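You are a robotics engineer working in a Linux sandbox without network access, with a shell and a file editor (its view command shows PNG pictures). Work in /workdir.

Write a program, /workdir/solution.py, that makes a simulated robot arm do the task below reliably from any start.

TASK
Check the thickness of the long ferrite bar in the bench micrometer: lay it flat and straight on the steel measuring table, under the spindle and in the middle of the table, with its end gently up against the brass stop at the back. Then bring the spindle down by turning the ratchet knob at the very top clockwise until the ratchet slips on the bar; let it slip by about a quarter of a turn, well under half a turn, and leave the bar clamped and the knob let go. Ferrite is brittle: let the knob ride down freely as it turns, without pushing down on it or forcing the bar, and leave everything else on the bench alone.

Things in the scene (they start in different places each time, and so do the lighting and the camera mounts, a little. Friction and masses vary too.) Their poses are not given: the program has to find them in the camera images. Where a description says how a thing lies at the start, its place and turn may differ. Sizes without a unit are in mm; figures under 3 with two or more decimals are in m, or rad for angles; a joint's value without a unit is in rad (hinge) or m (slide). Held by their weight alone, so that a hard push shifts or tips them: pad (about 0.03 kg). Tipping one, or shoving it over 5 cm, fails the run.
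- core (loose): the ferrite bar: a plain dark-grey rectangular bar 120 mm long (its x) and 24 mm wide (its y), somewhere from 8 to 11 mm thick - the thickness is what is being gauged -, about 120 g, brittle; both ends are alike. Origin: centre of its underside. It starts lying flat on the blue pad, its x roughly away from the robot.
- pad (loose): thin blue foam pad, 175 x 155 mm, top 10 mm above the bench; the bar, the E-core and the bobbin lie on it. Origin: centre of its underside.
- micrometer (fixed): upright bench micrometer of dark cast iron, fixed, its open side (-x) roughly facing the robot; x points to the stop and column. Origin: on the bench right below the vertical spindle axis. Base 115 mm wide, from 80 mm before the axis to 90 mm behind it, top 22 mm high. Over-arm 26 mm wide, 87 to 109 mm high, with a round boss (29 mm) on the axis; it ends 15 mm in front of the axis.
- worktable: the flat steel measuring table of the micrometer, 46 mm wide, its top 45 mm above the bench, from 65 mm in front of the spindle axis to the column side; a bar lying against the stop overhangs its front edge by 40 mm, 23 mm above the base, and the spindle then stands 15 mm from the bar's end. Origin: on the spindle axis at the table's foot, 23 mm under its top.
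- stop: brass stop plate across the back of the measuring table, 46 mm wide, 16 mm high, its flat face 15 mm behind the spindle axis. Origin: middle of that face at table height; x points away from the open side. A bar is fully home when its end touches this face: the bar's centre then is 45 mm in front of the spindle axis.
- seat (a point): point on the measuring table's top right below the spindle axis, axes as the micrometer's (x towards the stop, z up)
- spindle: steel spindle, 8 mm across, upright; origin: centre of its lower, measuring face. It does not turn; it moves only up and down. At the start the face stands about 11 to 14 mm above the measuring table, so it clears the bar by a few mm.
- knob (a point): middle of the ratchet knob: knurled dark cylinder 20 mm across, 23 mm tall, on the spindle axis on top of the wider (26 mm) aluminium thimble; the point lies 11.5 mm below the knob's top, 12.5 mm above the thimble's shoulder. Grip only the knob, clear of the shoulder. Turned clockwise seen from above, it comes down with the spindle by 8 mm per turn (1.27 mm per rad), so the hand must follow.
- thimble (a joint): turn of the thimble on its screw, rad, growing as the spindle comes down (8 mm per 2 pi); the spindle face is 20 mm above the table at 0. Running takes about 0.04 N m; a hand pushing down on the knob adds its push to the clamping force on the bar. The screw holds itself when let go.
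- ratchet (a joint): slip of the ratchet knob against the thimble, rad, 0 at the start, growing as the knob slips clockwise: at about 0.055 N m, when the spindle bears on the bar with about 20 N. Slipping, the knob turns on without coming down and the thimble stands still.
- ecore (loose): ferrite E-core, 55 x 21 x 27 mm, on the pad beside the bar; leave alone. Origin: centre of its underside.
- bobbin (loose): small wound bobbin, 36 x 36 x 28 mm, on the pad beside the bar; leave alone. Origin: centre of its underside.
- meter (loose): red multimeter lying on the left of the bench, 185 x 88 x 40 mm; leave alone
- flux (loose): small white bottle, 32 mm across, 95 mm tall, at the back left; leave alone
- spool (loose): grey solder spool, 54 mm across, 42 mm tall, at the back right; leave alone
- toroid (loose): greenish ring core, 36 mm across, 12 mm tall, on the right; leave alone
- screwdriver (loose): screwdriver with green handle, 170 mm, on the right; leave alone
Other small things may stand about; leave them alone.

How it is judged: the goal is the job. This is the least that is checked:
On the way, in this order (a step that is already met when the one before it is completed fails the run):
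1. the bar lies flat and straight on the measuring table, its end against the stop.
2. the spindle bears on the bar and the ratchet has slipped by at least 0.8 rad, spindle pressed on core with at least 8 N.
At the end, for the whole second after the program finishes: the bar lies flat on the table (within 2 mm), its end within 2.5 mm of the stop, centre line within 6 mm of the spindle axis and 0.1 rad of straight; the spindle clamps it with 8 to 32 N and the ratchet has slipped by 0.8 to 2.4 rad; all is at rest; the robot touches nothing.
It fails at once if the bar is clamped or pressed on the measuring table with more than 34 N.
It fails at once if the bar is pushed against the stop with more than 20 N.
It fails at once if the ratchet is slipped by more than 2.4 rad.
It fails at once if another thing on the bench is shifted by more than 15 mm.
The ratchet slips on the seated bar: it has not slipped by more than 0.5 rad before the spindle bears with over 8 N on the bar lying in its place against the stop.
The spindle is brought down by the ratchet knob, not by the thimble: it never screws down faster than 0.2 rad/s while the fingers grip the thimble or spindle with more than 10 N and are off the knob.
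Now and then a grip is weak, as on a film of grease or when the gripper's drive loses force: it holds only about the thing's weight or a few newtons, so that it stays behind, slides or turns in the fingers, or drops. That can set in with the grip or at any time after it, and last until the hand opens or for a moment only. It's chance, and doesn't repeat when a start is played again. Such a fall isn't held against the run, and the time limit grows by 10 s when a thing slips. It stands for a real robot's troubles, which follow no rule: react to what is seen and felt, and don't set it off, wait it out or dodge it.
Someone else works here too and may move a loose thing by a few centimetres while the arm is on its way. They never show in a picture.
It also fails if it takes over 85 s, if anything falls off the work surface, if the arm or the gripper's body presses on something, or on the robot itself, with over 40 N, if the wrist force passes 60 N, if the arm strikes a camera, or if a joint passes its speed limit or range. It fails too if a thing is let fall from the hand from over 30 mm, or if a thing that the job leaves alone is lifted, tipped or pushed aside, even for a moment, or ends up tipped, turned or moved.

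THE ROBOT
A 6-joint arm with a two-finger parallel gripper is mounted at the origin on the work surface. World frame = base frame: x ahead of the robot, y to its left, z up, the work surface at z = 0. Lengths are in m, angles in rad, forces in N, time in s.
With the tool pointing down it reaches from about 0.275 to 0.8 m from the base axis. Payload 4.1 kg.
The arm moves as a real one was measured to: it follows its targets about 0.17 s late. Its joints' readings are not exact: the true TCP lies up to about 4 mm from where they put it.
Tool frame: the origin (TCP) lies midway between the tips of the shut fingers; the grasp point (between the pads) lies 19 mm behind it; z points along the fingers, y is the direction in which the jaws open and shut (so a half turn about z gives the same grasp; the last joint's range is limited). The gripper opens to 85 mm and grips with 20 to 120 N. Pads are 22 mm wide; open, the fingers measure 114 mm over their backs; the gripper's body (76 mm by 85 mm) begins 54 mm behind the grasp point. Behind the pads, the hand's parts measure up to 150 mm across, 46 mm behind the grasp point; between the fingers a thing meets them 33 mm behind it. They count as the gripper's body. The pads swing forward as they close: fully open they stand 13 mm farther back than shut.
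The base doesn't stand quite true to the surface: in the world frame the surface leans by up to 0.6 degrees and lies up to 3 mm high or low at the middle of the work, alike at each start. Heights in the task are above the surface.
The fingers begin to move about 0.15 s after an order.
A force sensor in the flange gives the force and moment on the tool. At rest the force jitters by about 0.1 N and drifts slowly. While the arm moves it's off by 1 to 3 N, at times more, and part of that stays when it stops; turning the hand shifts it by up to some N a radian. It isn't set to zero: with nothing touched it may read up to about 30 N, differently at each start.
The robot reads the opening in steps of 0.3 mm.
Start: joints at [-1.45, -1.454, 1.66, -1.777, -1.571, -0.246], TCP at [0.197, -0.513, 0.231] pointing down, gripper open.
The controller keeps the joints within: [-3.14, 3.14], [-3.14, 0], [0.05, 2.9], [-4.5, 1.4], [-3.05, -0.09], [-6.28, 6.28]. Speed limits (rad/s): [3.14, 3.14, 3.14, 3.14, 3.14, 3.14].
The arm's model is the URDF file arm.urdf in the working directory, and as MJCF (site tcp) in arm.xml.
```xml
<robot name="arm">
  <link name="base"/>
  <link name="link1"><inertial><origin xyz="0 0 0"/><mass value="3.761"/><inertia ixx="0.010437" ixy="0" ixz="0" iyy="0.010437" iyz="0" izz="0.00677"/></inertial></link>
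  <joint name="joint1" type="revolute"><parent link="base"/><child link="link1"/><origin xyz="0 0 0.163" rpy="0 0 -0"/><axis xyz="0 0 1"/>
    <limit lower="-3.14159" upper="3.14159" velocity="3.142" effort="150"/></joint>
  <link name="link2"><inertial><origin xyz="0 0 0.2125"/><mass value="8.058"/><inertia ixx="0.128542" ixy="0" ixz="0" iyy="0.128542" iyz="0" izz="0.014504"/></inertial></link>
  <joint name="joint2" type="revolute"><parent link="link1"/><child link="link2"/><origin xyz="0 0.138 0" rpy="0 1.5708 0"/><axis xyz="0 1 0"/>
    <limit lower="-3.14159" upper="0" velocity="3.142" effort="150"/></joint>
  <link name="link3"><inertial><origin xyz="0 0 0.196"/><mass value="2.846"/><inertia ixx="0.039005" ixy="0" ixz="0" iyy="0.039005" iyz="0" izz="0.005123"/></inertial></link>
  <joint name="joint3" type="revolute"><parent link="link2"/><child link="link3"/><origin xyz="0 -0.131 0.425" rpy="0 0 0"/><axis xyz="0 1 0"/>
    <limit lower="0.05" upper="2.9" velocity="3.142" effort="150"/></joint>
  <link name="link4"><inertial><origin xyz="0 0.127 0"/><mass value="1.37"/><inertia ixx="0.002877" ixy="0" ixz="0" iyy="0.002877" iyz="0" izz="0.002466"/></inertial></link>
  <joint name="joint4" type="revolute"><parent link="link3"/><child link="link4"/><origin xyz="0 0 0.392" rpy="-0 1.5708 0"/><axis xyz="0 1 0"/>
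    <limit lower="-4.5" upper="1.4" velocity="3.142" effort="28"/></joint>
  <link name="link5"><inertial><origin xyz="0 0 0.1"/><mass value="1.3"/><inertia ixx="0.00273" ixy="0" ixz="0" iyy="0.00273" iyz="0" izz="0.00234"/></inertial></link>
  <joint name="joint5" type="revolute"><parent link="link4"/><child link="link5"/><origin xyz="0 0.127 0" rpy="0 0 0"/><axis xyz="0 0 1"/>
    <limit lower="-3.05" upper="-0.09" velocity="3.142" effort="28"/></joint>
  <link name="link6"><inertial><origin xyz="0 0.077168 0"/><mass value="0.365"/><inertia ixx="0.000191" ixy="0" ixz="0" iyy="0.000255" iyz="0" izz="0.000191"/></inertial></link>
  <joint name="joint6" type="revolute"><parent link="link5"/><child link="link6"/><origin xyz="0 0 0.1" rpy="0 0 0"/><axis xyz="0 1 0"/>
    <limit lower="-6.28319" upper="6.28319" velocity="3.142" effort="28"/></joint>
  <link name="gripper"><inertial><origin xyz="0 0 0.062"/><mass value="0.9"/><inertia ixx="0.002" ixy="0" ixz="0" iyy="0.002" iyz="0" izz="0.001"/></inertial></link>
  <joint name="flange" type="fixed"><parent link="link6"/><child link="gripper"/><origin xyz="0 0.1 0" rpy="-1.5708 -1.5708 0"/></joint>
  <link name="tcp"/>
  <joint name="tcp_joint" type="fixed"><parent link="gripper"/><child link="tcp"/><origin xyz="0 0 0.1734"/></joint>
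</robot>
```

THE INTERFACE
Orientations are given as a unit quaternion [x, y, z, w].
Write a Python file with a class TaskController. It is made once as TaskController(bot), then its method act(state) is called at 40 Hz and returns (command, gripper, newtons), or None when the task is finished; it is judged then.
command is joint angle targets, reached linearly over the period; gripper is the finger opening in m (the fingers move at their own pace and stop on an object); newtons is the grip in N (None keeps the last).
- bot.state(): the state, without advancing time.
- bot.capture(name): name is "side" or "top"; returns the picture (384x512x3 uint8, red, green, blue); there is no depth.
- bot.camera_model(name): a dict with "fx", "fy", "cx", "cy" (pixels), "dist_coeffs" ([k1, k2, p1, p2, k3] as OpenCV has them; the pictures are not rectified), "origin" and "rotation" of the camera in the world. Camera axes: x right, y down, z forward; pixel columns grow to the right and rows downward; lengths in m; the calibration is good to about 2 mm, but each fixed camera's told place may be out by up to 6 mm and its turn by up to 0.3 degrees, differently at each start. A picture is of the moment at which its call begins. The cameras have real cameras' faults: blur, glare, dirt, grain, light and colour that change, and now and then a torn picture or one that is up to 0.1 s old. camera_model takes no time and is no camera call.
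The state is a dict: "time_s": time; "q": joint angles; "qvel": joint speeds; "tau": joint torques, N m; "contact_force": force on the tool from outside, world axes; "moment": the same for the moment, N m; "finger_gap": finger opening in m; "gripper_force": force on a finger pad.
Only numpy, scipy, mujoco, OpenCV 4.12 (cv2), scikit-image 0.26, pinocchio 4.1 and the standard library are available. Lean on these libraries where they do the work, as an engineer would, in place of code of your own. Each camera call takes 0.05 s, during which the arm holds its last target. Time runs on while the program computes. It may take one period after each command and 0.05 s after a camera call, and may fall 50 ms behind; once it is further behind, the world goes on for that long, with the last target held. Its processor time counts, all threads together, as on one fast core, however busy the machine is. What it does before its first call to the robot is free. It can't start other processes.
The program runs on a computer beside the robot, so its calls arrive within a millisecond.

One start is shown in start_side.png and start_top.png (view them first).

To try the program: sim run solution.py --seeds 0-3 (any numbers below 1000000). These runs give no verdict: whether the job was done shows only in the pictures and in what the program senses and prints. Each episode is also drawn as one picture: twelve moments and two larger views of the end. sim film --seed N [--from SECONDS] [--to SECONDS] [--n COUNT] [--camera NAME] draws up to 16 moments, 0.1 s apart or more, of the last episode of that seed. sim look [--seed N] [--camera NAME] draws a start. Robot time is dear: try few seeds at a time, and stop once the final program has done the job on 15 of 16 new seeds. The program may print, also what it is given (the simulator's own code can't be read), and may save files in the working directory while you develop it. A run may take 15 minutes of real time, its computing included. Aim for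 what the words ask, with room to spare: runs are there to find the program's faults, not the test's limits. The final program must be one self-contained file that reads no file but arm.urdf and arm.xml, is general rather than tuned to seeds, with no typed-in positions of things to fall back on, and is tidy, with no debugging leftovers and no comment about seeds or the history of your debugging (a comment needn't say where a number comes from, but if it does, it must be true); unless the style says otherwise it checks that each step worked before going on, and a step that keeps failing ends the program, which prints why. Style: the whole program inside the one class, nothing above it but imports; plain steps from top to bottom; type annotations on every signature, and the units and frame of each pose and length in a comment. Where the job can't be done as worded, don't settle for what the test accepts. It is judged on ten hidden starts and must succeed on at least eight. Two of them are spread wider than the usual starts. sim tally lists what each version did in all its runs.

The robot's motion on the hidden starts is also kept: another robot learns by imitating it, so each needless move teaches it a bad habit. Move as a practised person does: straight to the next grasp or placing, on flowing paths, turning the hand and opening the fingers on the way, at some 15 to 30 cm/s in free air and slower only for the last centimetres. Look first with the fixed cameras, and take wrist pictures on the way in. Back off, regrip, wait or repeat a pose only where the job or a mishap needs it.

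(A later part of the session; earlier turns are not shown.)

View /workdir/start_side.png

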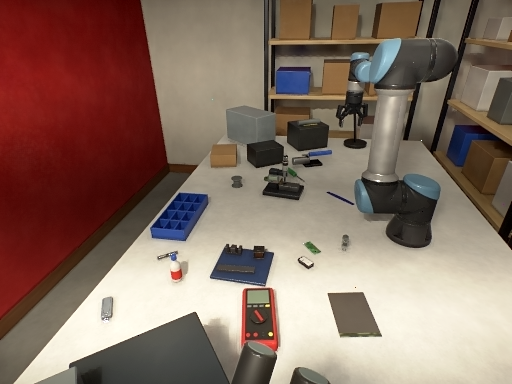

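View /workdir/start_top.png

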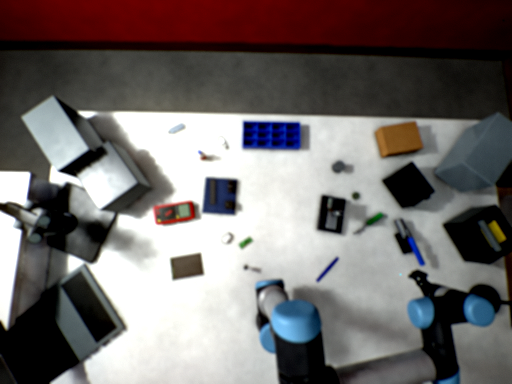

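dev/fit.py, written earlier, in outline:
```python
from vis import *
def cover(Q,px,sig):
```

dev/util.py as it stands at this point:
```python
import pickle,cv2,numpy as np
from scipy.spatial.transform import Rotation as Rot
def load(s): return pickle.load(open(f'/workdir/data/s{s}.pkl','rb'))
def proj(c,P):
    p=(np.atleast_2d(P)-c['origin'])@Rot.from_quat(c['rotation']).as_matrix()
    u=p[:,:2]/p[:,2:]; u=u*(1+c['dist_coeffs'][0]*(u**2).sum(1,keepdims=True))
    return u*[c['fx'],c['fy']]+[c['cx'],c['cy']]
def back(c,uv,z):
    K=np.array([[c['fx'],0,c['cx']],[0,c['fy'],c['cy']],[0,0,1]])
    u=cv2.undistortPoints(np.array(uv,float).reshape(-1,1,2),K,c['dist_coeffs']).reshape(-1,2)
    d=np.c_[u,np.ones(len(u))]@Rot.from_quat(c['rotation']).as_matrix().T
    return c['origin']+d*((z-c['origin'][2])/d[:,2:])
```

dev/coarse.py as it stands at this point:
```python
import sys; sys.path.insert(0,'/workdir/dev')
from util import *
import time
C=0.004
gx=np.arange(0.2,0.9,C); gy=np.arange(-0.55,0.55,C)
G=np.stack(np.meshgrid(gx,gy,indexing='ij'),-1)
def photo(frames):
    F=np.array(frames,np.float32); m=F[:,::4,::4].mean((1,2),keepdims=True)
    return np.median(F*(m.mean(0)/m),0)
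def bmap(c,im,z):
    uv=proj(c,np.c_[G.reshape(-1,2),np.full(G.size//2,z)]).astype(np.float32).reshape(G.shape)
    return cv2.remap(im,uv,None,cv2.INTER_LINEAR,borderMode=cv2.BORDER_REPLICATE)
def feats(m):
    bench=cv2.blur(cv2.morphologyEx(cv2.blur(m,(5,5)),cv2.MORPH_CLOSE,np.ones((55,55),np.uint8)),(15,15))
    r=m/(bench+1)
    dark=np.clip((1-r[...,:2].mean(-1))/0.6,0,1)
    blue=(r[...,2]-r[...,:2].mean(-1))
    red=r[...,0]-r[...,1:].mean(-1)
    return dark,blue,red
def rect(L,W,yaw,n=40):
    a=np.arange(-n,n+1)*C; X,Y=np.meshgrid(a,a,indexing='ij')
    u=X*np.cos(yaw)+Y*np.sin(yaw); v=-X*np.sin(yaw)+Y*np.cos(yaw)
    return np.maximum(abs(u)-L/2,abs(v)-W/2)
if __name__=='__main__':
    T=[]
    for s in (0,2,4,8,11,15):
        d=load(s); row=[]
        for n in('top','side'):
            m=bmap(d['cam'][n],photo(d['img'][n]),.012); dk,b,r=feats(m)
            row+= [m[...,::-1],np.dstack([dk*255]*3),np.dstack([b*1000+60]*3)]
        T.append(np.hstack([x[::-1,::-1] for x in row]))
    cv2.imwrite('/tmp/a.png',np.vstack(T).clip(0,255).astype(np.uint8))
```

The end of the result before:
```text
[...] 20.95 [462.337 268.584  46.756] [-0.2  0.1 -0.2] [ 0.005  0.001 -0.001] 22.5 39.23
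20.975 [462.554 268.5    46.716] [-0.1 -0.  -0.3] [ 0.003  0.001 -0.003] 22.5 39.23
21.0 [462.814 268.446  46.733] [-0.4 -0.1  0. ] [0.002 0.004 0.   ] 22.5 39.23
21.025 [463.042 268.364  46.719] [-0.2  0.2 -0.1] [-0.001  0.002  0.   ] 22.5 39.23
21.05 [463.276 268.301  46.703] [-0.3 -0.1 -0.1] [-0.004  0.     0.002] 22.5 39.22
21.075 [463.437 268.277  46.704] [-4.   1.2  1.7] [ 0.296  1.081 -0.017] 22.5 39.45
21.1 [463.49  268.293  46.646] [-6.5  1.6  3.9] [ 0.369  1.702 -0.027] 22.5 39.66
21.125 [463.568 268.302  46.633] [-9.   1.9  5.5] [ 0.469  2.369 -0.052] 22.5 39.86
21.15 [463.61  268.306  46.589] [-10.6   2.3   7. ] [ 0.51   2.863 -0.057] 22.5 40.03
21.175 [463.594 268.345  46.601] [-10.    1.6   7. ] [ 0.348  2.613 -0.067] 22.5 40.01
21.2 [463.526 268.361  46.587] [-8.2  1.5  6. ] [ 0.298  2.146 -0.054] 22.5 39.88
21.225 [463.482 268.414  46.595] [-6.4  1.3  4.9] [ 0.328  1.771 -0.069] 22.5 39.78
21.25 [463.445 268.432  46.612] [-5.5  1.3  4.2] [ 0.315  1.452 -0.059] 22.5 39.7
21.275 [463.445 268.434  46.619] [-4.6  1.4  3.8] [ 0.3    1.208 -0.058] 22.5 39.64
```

```bash
cd /workdir; cat > dev/g.py <<'E'
from fit import *
co=pickle.load(open('/tmp/coarse.pkl','rb'))
S=[0,1,2,3,6,7,8,9,10,14,15,16,17,18,19,21,23]
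for n in('side','top'):
  for g in (1,1.5,2.2):
    R=[]
    for s in S:
        d=load(s); c=d['cam'][n]; im=photo(d['img'][n]); im=255*(im/255)**g
        def mod(p):
            B=MIC.copy(); B[0,:4]+=np.array([-1,1,0,0])*p[3]+np.array([0,0,-1,1])*p[4]; return faces(c,B,p[:3],ROUND)
        p,cov,e=fit(c,im,mod,np.r_[co[s][1],0,0],[3e-4,3e-4,4e-3,3e-4,3e-4],SIG[n],iters=9)
        R.append([p[3]*1e3,p[4]*1e3,np.exp(p[-1]),e])
    print(n,g,np.median(R,0).round(3),np.std(R,0).round(3))
T=[]
import mujoco
m=mujoco.MjModel.from_xml_path('arm.xml'); dd=mujoco.MjData(m)
for n in('top','side'):
  for s in range(24):
    d=load(s); dd.qpos[:]=d['st']['q']; mujoco.mj_kinematics(m,dd); P=dd.site_xpos[0]+[0,0,.2734+.04]
    u,v=proj(d['cam'][n],P)[0]; im=photo(d['img'][n])
    cr=cv2.getRectSubPix(np.pad(im,((0,0),(0,0),(0,0))).astype(np.uint8),(50,50),(u,v))[...,::-1]; cr=cv2.resize(cr,None,fx=4,fy=4,interpolation=cv2.INTER_CUBIC); cv2.circle(cr,(100,100),2,(0,0,255),-1); T.append(cr)
cv2.imwrite('/tmp/a.png',np.vstack([np.hstack(T[i:i+8]) for i in range(0,48,8)]))
E
OMP_NUM_THREADS=1 python dev/g.py
```

View /tmp/a.png

```text
side 1 [-2.742 -3.821  0.317  0.85 ] [1.007 5.607 0.111 0.035]
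side 1.5 [-2.454 -3.483  0.306  0.859] [1.054 4.269 0.067 0.037]
side 2.2 [-2.08  -3.035  0.291  0.864] [1.048 3.989 0.055 0.039]
top 1 [-1.245 -1.368  1.335  0.977] [2.276 2.786 0.204 0.01 ]
top 1.5 [-0.04   1.345  1.316  0.973] [2.602 3.581 0.225 0.013]
top 2.2 [1.484 3.998 1.255 0.973] [3.058 4.107 0.205 0.018]
```

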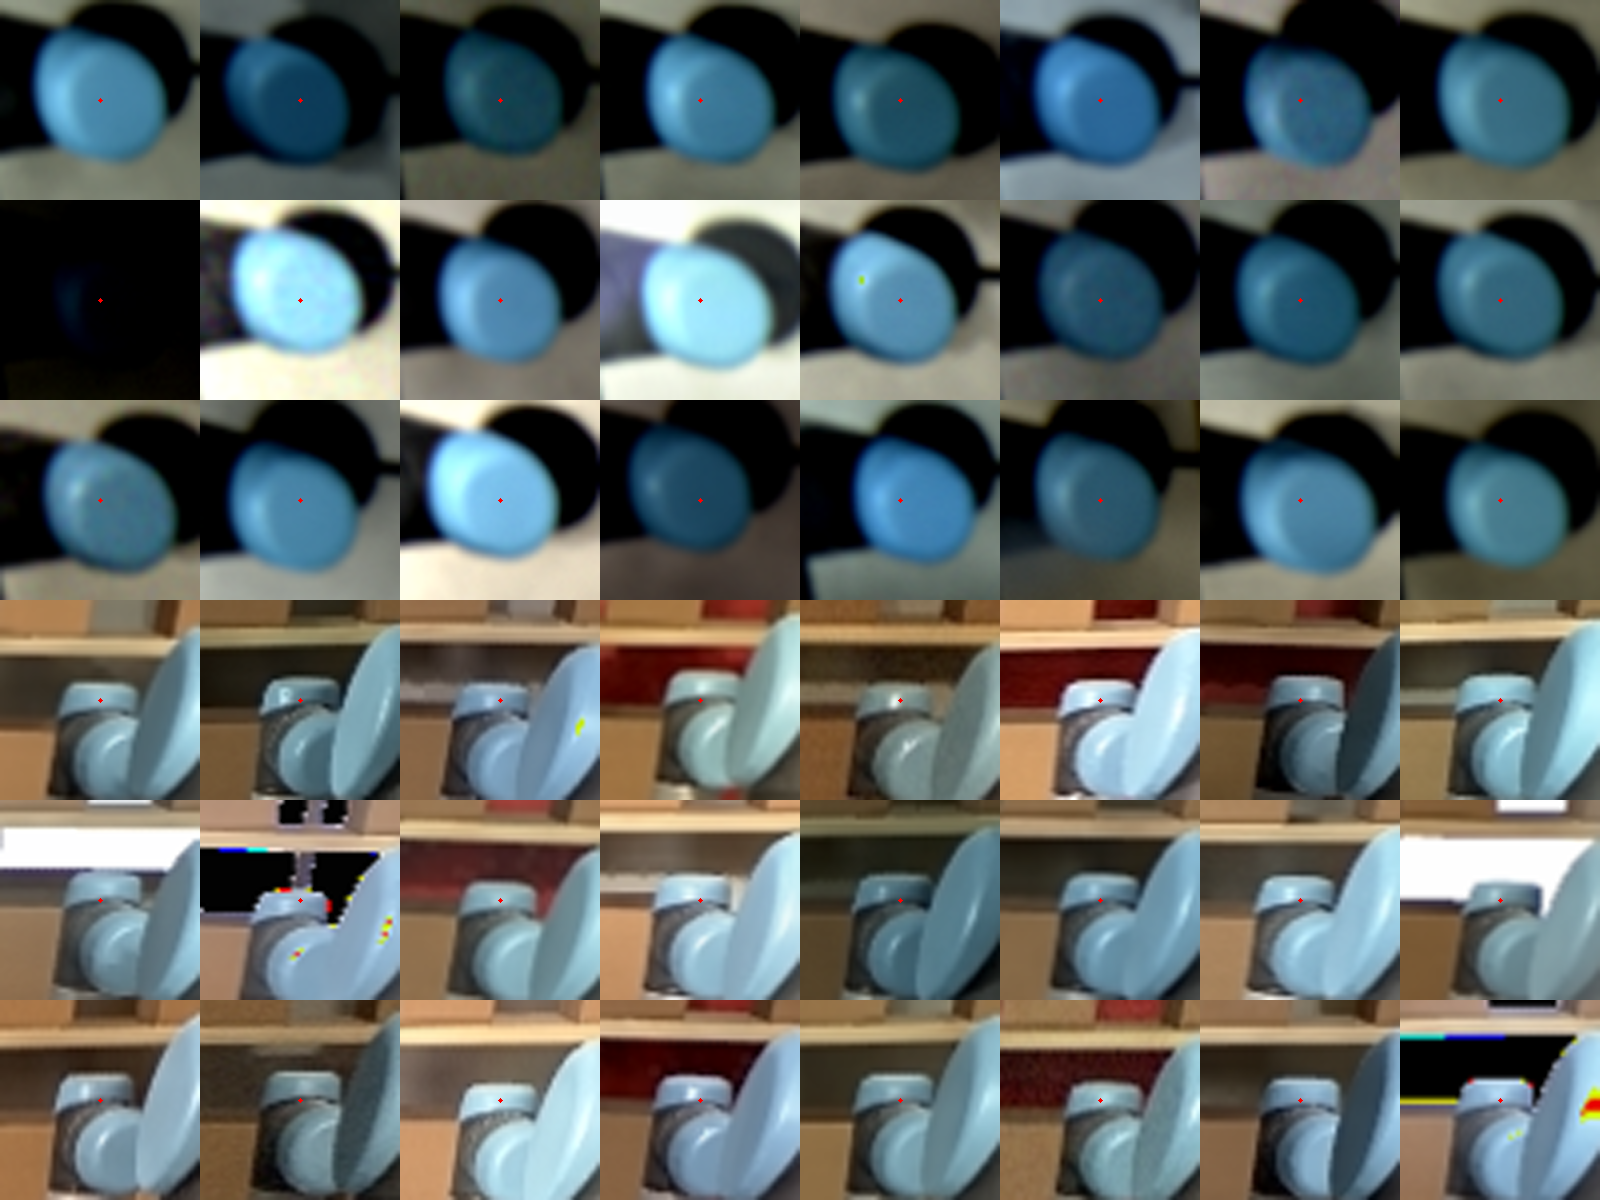

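```bash
cd /workdir; cat > dev/dims.py <<'E'
from fit import *
from multiprocessing import Pool
co=pickle.load(open('/tmp/coarse.pkl','rb'))
S=[0,1,2,3,6,7,8,9,10,14,15,16,17,18,19,21,23]
D0=dict(bx0=-78,bx1=88,bw=56,bz0=1,bz1=21.5,tx1=22,an=6,sx1=21,cx0=34,cx1=72,cw=17,cz=108,aw=12,az0=88,bo=13,th=12,z1=138,z2=156,z3=180,kr=9,dx0=25,dx1=74,dy=33,dz0=55,dz1=90,tw=23,tx0=-65)
def build(D):
    g=type('o',(),D)
    return np.array([[g.bx0,g.bx1,-g.bw,g.bw,g.bz0,g.bz1],[g.bx0,g.bx1,g.bw-2,g.bw,g.bz1-2,g.bz1],[g.cx0,g.cx1,-g.cw,g.cw,22,g.cz],[g.tx0,g.tx1,-g.tw,g.tw,22,45],[g.tx0,g.tx1,g.tw-2,g.tw,43,45],[-g.an,g.an,-g.an,g.an,44.9,45],[15,g.sx1,-23,23,45,61],[-3.6,3.6,-3.6,3.6,57,87],[12,g.cx0,-g.aw,g.aw,g.az0,g.cz],
 [-g.bo,g.bo,-g.bo,g.bo,g.az0,109],[-g.th,g.th,-g.th,g.th,109,g.z1],[-g.th,g.th,-g.th,g.th,g.z1,g.z2],[-g.kr,g.kr,-g.kr,g.kr,g.z2,g.z3],[g.dx0,g.dx1,g.cw,g.dy,g.dz0,g.dz1]])*1e-3
RND=[5,7,9,10,11,12]
K=list(D0)[:-2]
def job(a):
    s,D,p=a; d=load(s); c=d['cam']['side']; im=cv2.GaussianBlur(photo(d['img']['side']),(0,0),.6)
    p=fit(c,im,lambda p:faces(c,build(D),p,RND),p,[3e-4,3e-4,4e-3],1.0,iters=9)[0][:3]
    mod=lambda q:faces(c,build({**D,**{k:D[k]+v for k,v in zip(K,q[3:])}}),q[:3],RND)
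    q,cov,e=fit(c,im,mod,np.r_[p,np.zeros(len(K))],[3e-4,3e-4,4e-3]+[.3]*len(K),.7,iters=5,prior=np.r_[1,1,1,[1.]*len(K)])
    return p,q,e
if __name__=='__main__':
    D=dict(D0); P={s:co[s][1] for s in S}
    with Pool(4) as pool:
        for it in range(4):
            R=pool.map(job,[(s,D,P[s]) for s in S]); Q=np.array([r[1] for r in R]); P={s:r[0] for s,r in zip(S,R)}
            for k,v in zip(K,np.median(Q[:,3:-1],0)): D[k]=round(float(D[k]+v),1)
            print(np.round([r[2] for r in R],2),np.exp(np.median(Q[:,-1])))
    print(D); print(dict(zip(K,Q[:,3:-1].std(0).round(1).tolist())))
    T=[]
    for s in (0,15,8,23,14,18,1,19):
        d=load(s); T.append(overlay(photo(d['img']['side']),faces(d['cam']['side'],build(D),P[s],RND),Z=6))
    cv2.imwrite('/tmp/a.png',np.vstack([np.hstack(T[:4]),np.hstack(T[4:])]))
E
OMP_NUM_THREADS=1 python dev/dims.py
```

View /tmp/a.png

```text
[0.96 0.91 0.98 0.95 0.95 0.95 0.97 0.91 0.95 0.94 0.96 0.94 0.98 0.92
 0.92 0.97 0.96] 0.6174529948090741
[0.96 0.91 0.98 0.95 0.95 0.96 0.97 0.91 0.95 0.94 0.96 0.94 0.98 0.92
 0.93 0.97 0.97] 0.6146529250933932
[0.96 0.91 0.98 0.95 0.95 0.96 0.97 0.91 0.95 0.94 0.96 0.94 0.98 0.93
 0.93 0.97 0.97] 0.6185718525701249
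[0.96 0.91 0.98 0.95 0.95 0.96 0.97 0.91 0.95 0.94 0.96 0.94 0.98 0.93
 0.93 0.97 0.97] 0.6188975058470091
{'bx0': -79.5, 'bx1': 86.6, 'bw': 55.5, 'bz0': 2.8, 'bz1': 21.2, 'tx1': 20.0, 'an': 9.1, 'sx1': 21.6, 'cx0': 32.3, 'cx1': 69.4, 'cw': 15.8, 'cz': 109.1, 'aw': 12.3, 'az0': 88.3, 'bo': 13.1, 'th': 12.7, 'z1': 139.1, 'z2': 153.3, 'z3': 179.9, 'kr': 9.0, 'dx0': 22.9, 'dx1': 70.4, 'dy': 30.6, 'dz0': 59.6, 'dz1': 91.7, 'tw': 23, 'tx0': -65}
{'bx0': 0.8, 'bx1': 1.0, 'bw': 0.6, 'bz0': 0.5, 'bz1': 0.5, 'tx1': 0.7, 'an': 0.6, 'sx1': 0.7, 'cx0': 1.0, 'cx1': 0.7, 'cw': 0.8, 'cz': 0.8, 'aw': 1.1, 'az0': 0.6, 'bo': 0.4, 'th': 1.0, 'z1': 0.7, 'z2': 0.7, 'z3': 0.9, 'kr': 0.6, 'dx0': 0.6, 'dx1': 0.7, 'dy': 0.6, 'dz0': 0.8, 'dz1': 0.6}
```

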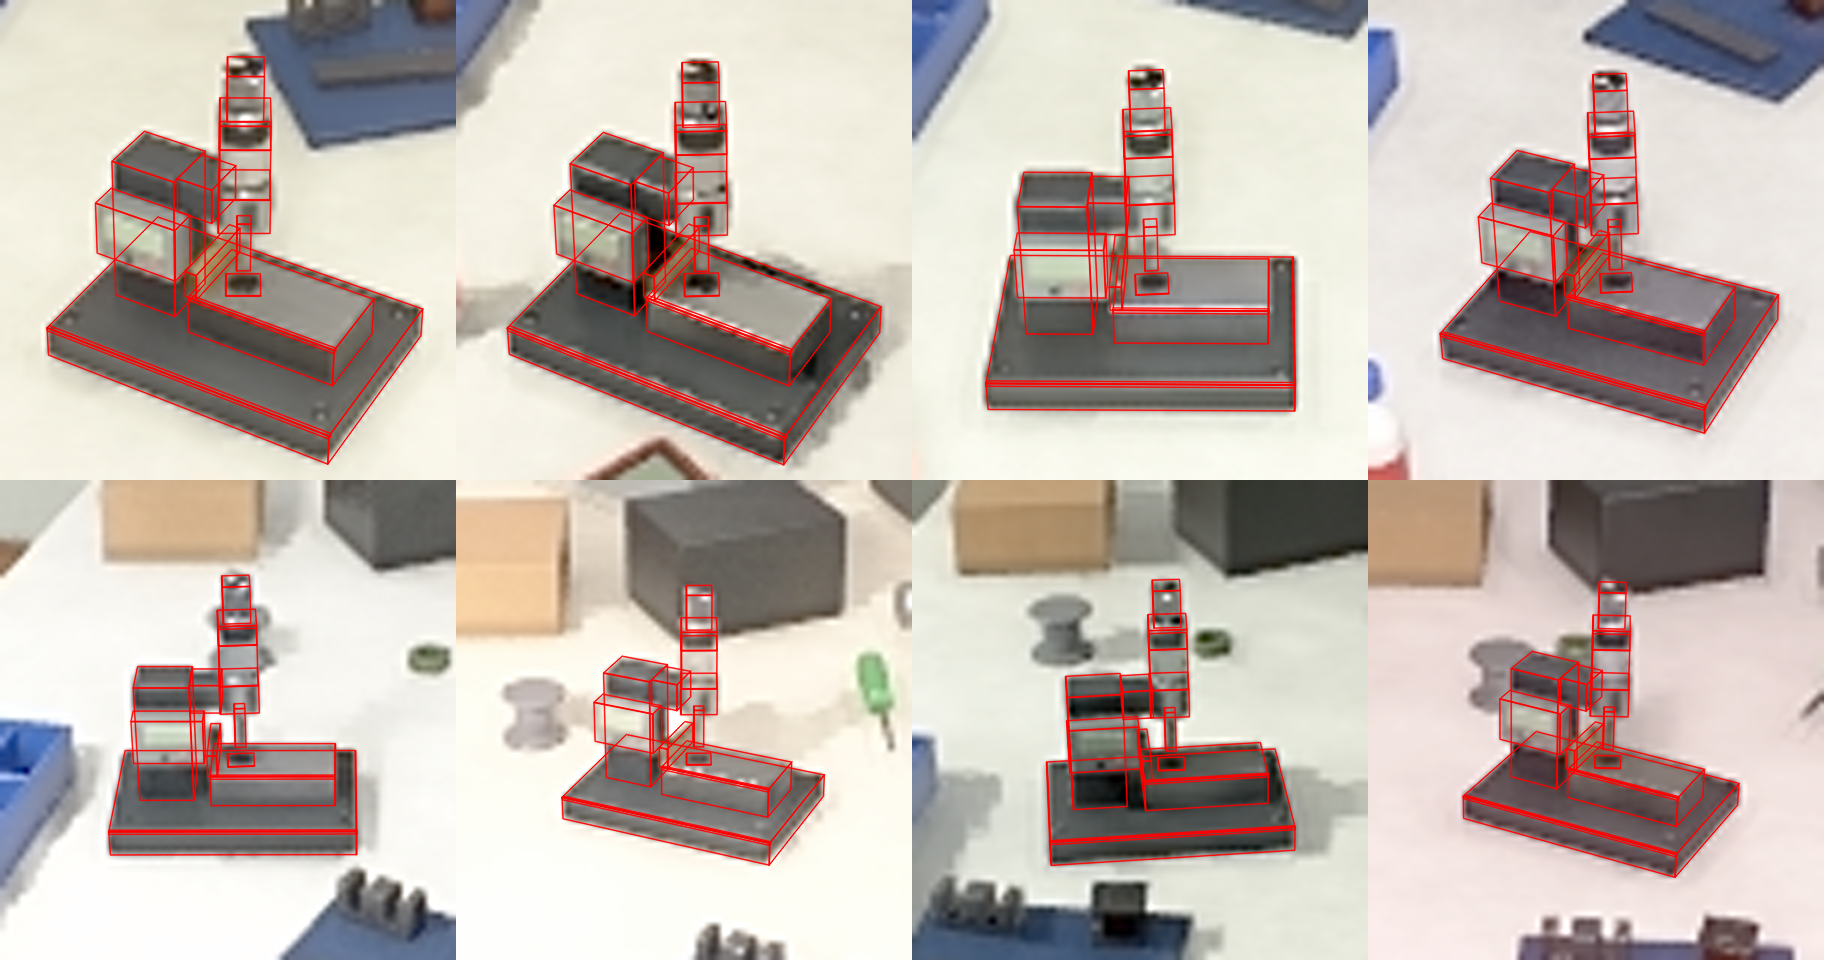

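```bash
cd /workdir; cat > dev/part_vision.py <<'E'
    # ------------------------------------------------------------------ seeing

    def photograph(self, name: str, count: int) -> np.ndarray:
        """Take pictures of a still scene; their median drops grain and torn frames."""
        frames = np.array([self.bot.capture(name) for _ in range(count)], np.float32)
        level = frames[:, ::8, ::8].mean((1, 2), keepdims=True) + 1
        frames = frames * (level.mean(0) / level)
        if count > 2:
            return (frames.sum(0) - frames.max(0) - frames.min(0)) / (count - 2)
        return frames.mean(0)

    def project(self, name: str, points: np.ndarray) -> np.ndarray:
        """Pixels [column, row] of world points (m) in a camera."""
        camera = self.cameras[name]
        ray = (points.reshape(-1, 3) - camera["origin"]) @ camera["axes"]
        u, v = ray[:, 0] / ray[:, 2], ray[:, 1] / ray[:, 2]
        r2 = u * u + v * v
        k1, k2, p1, p2, k3 = map(float, camera["dist_coeffs"])
        gain = 1 + r2 * (k1 + r2 * (k2 + r2 * k3)) + 2 * (p1 * v + p2 * u)
        column = (u * gain + p2 * r2) * camera["fx"] + camera["cx"]
        row = (v * gain + p1 * r2) * camera["fy"] + camera["cy"]
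        return np.stack([column, row], -1).reshape(*points.shape[:-1], 2)

    @staticmethod
    def grey(picture: np.ndarray) -> np.ndarray:
        """Slightly smoothed brightness of a picture."""
        return cv2.GaussianBlur(cv2.cvtColor(picture, cv2.COLOR_RGB2GRAY), (0, 0), 0.6)

    @staticmethod
    def blueness(picture: np.ndarray) -> np.ndarray:
        """Log ratio of blue to red and green, which shadows hardly change."""
        smooth = cv2.GaussianBlur(picture, (0, 0), 0.7) + 30
        return np.log(2 * smooth[..., 2] / (smooth[..., 0] + smooth[..., 1]))

    @staticmethod
    def grid(centre: np.ndarray, reach: float, step: float, turn: float, turn_step: float) -> np.ndarray:
        """World poses around a pose: within `reach` (m) of it and within `turn` (rad) of its yaw."""
        shifts = np.arange(-round(reach / step), round(reach / step) + 1) * step
        turns = np.arange(-round(turn / turn_step), round(turn / turn_step) + 1) * turn_step
        offsets = np.stack(np.meshgrid(shifts, shifts, 0.0, turns, 0.0), -1).reshape(-1, 5)
        return centre + offsets[np.hypot(offsets[:, 0], offsets[:, 1]) <= reach]

    def edge_steps(self, name: str, feature: np.ndarray, poses: np.ndarray, box: np.ndarray, span: float) -> np.ndarray:
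        """Rise of a feature from `span` (m) inside to `span` outside the outline of a flat box.

        Gives, for each world pose, four samples on each of the box's sides: left, right, back, front.
        """
        middle, half = box.reshape(3, 2).mean(1), np.diff(box.reshape(3, 2))[:, 0] / 2
        ray = poses[:, :3].mean(0) - self.cameras[name]["origin"]
        blur = half[2] * np.abs(ray[:2] / ray[2])  # m by which the box's height widens its outline
        along = np.linspace(-0.75, 0.75, 4)
        local = np.array([[[(a * half[0], s * (half[1] + blur[1] + d), 0) for a in along] for s in (1, -1)]
                          + [[(s * (half[0] + blur[0] + d), a * half[1] * 0.7, 0) for a in along] for s in (1, -1)]
                          for d in (span, -span)]).reshape(-1, 3) + middle
        axes = self.attitude(poses).astype(np.float32).reshape(-1, 3)
        points = (axes @ local.T.astype(np.float32)).reshape(-1, 3, len(local)).transpose(0, 2, 1)
        pixels = self.project(name, points + poses[:, None, :3].astype(np.float32))
        values = np.vstack([cv2.remap(feature, part, None, cv2.INTER_LINEAR, borderMode=cv2.BORDER_REPLICATE)
                            for part in np.array_split(pixels, len(pixels) // 30000 + 1)]).reshape(-1, 2, 4, 4)
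        return values[:, 0] - values[:, 1]
E
cat > dev/t_search.py <<'E'
import sys; sys.path.insert(0,'/workdir/dev')
from util import *
import time
cv2.setNumThreads(1)
src="import cv2,numpy as np\nfrom scipy.spatial.transform import Rotation\nclass V:\n"+open('/workdir/dev/part_vision.py').read()+'''
    @staticmethod
    def attitude(p):
        p=np.asarray(p); return Rotation.from_euler('ZY',p[...,3:]*[1,-1]).as_matrix()
'''
exec(src)
class Bot:
    def __init__(s,d): s.d=d; s.i=0
    def capture(s,n): s.i+=1; return s.d['img'][n][s.i%4]
co=pickle.load(open('/tmp/coarse.pkl','rb'))
PAD=np.array([-87.5,87.5,-77.5,77.5,0,10])*1e-3; BASE=np.array([-80,90,-57.5,57.5,0,22])*1e-3; BAR=np.array([-60,60,-12,12,0,9.5])*1e-3
def peaks(P,sc,n=3):
    sc=sc.copy(); o=[]
    for i in range(n):
        k=sc.argmax(); o.append((P[k],sc[k])); sc[np.hypot(*(P[:,:2]-P[k,:2]).T)<.1]=-9
    return o
for s in range(24):
    d=load(s); v=V(); v.bot=Bot(d); v.cameras={n:dict(c,origin=c['origin'].astype('f'),axes=Rot.from_quat(c['rotation']).as_matrix().astype('f')) for n,c in d['cam'].items()}
    t=time.time(); pic={n:v.photograph(n,4) for n in v.cameras}
    light={n:np.log(v.grey(p)+30) for n,p in pic.items()}; blue={n:v.blueness(p) for n,p in pic.items()}
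    P=v.grid(np.array([.55,0,0,0,0]),.48,.016,.9,.18); r=np.hypot(P[:,0],P[:,1]); P=P[(r>.38)&(r<.82)&(P[:,0]>.33)]
    t1=time.time()
    e=sum(np.tanh(v.edge_steps(n,light[n]-3*blue[n],P,PAD,.012)/1.5).mean(2) for n in pic); pp=peaks(P,e.mean(1)+e.min(1))
    P=P[np.hypot(*(P[:,:2]-pp[0][0][:2]).T)>.13]
    e=sum(np.tanh(v.edge_steps(n,light[n]+1*np.abs(blue[n]-np.median(blue[n]))*0,P,BASE,.012)/1.).mean(2) for n in pic); mp=peaks(P,e.mean(1)+e.min(1))
    t2=time.time()
    B=v.grid(pp[0][0]+[0,0,.01,0,0],.07,.005,.6,.1); res={}
    def sc(n,B):
        e=v.edge_steps(n,blue[n],B,BAR,.007).mean(2); return e[:,:2].min(1)+e[:,:2].mean(1)+.5*e[:,2:].mean(1)
    S=sum(sc(n,B) for n in pic); b=B[S.argmax()]
    for n in pic:
        B=v.grid(b,.016,.002,.12,.03); S=sc(n,B); res[n]=np.r_[(B[S.argmax()]-b)[[0,1,3]]*[1e3,1e3,1],S.max()].round(2)
    print(s,len(P),pp[0][0][[0,1,3]].round(2),np.round([p[1] for p in pp],2),mp[0][0][[0,1,3]].round(2),np.round([p[1] for p in mp],2),b[[0,1,3]].round(3),*res.values(),np.round([t1-t,t2-t1,time.time()-t2],2))
E
OMP_NUM_THREADS=1 python dev/t_search.py
```

```text
0 14718 [ 0.5  -0.06  0.54] [2.75 0.85 0.61] [ 0.55  0.24 -0.36] [1.51 0.79 0.55] [ 0.502 -0.039  0.44 ] [-2.    8.   -0.03  0.38] [ 2.   -2.   -0.06  1.17] [0.03 0.12 0.03]
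1 14696 [0.65 0.11 0.  ] [2.57 1.29 1.03] [ 0.61 -0.1   0.36] [3.01 1.36 0.66] [ 0.661  0.147 -0.1  ] [ 2.   -6.    0.03  0.56] [-4.    2.    0.    0.93] [0.02 0.12 0.03]
2 14696 [ 0.53 -0.24 -0.9 ] [2.8  1.5  0.79] [ 0.65  0.14 -0.36] [2.51 1.31 0.67] [ 0.539 -0.215 -1.1  ] [0.   4.   0.03 0.38] [10.    2.    0.09  0.14] [0.02 0.12 0.03]
3 14696 [ 0.66  0.11 -0.36] [2.97 1.26 0.6 ] [ 0.47 -0.13  0.18] [2.77 0.92 0.64] [ 0.662  0.142 -0.56 ] [-2.    2.    0.    0.54] [-2.    2.    0.    1.23] [0.02 0.12 0.03]
4 14795 [ 0.65 -0.29  0.  ] [2.37 0.47 0.44] [ 0.63  0.24 -0.36] [2.21 1.12 0.39] [ 0.631 -0.253 -0.3  ] [ 6.   14.    0.06  0.26] [2.   0.   0.06 1.45] [0.02 0.11 0.03]
5 14696 [ 0.5   0.29 -0.36] [3.03 1.29 0.47] [ 0.63 -0.21 -0.18] [2.67 0.59 0.56] [ 0.522  0.318 -0.26 ] [ 0.   -2.   -0.03  0.58] [-2.    0.   -0.06  0.7 ] [0.02 0.11 0.03]
6 14696 [ 0.55 -0.1  -0.18] [2.77 0.87 0.56] [0.49 0.21 0.  ] [2.46 1.4  0.88] [ 0.555 -0.066 -0.28 ] [-6.    4.    0.    0.34] [-2.    0.    0.    1.48] [0.01 0.11 0.03]
7 14696 [0.61 0.19 0.54] [2.72 1.06 0.51] [ 0.53 -0.11 -0.18] [2.72 1.08 0.61] [0.599 0.222 0.74 ] [2.   6.   0.   0.49] [-2.    0.    0.    1.43] [0.03 0.11 0.03]
8 14696 [ 0.6  -0.24 -0.18] [2.54 1.46 0.5 ] [0.58 0.21 0.18] [1.56 1.05 0.74] [ 0.593 -0.195 -0.38 ] [ 0.    0.   -0.03  0.33] [  8.   -12.    -0.12   0.  ] [0.02 0.1  0.03]
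9 14696 [0.65 0.1  0.  ] [2.35 0.97 0.64] [ 0.66 -0.1   0.36] [1.71 0.84 0.71] [ 0.661  0.116 -0.1  ] [-6.   14.    0.    0.36] [-4.   -2.    0.    0.81] [0.02 0.11 0.03]
10 14696 [ 0.55 -0.16  0.  ] [2.7  1.07 0.56] [ 0.55  0.21 -0.36] [2.11 1.13 0.48] [ 0.555 -0.115 -0.1  ] [ 2.   12.   -0.03  0.29] [ 2.   -2.   -0.03  1.53] [0.01 0.11 0.03]
11 14817 [ 0.49 -0.02  0.  ] [1.3  0.29 0.28] [ 0.66  0.19 -0.36] [0.67 0.35 0.26] [ 0.496 -0.001  0.1  ] [ 4.   -2.   -0.03  0.33] [-10.    -2.    -0.06   0.34] [0.02 0.11 0.03]
12 14696 [0.6  0.21 0.  ] [2.83 1.27 0.7 ] [ 0.52 -0.26 -0.18] [2.45 0.65 0.58] [0.598 0.238 0.1  ] [ 4.   -2.   -0.03  0.51] [ 0.    2.   -0.03  1.11] [0.02 0.11 0.03]
13 14696 [ 0.58  0.14 -0.36] [2.45 1.22 0.42] [ 0.6  -0.22 -0.18] [2.59 0.57 0.45] [ 0.612  0.164 -0.26 ] [-4.   -2.    0.03  0.42] [0.   2.   0.03 0.64] [0.02 0.11 0.03]
14 14696 [ 0.5   0.1  -0.36] [3.02 1.27 0.62] [ 0.66 -0.1   0.18] [2.93 0.8  0.52] [ 0.517  0.126 -0.16 ] [ 6.   -6.   -0.03  0.48] [ 0.    0.   -0.03  1.02] [0.02 0.11 0.03]
15 14696 [ 0.65 -0.21  0.36] [2.38 1.14 0.71] [ 0.57  0.27 -0.36] [2.65 1.17 0.89] [ 0.651 -0.168  0.16 ] [-6.    6.    0.09  0.1 ] [2.   0.   0.   1.51] [0.02 0.11 0.03]
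16 14696 [0.57 0.05 0.54] [2.5  1.28 0.42] [ 0.65 -0.19 -0.18] [2.59 0.94 0.58] [0.571 0.078 0.54 ] [10.    0.    0.03  0.37] [ 0.    2.   -0.03  1.05] [0.02 0.11 0.03]
17 14696 [ 0.58 -0.16  0.36] [2.75 0.88 0.45] [0.61 0.22 0.  ] [2.59 1.05 0.6 ] [ 0.587 -0.14   0.26 ] [10.   -8.    0.    0.24] [0.   0.   0.   1.63] [0.02 0.12 0.03]
18 14784 [ 0.49  0.06 -0.36] [2.68 0.89 0.49] [ 0.58 -0.22 -0.36] [2.34 0.6  0.57] [ 0.491  0.099 -0.16 ] [-2.    8.   -0.03  0.43] [ 0.    0.   -0.03  1.17] [0.02 0.11 0.03]
19 14696 [0.5  0.1  0.18] [3.02 1.3  0.41] [ 0.58 -0.14 -0.36] [2.71 0.97 0.62] [0.482 0.136 0.18 ] [ 2.   -6.   -0.03  0.44] [ 0.    0.   -0.03  1.32] [0.02 0.11 0.03]
20 14696 [0.53 0.05 0.  ] [3.18 1.5  0.38] [ 0.53 -0.18  0.  ] [2.5  1.29 0.52] [0.539 0.083 0.2  ] [6.   2.   0.06 0.48] [0.   0.   0.03 1.39] [0.02 0.11 0.03]
21 14696 [ 0.63 -0.24 -0.36] [2.81 1.24 0.58] [ 0.63  0.14 -0.36] [2.47 1.03 0.5 ] [ 0.65 -0.23 -0.36] [-6.    8.    0.06  0.25] [0.   2.   0.06 1.14] [0.02 0.11 0.03]
22 14696 [0.58 0.08 0.18] [3.33 1.23 0.67] [ 0.57 -0.11  0.  ] [2.8  1.56 0.83] [0.592 0.1   0.18 ] [0.   4.   0.03 0.49] [0.   2.   0.   1.52] [0.02 0.11 0.03]
23 14696 [ 0.57 -0.24 -0.54] [3.11 1.05 0.58] [ 0.57  0.14 -0.36] [2.37 1.38 0.73] [ 0.576 -0.21  -0.54 ] [ 2.    8.   -0.06  0.37] [ 2.    0.   -0.03  1.73] [0.02 0.11 0.03]
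```

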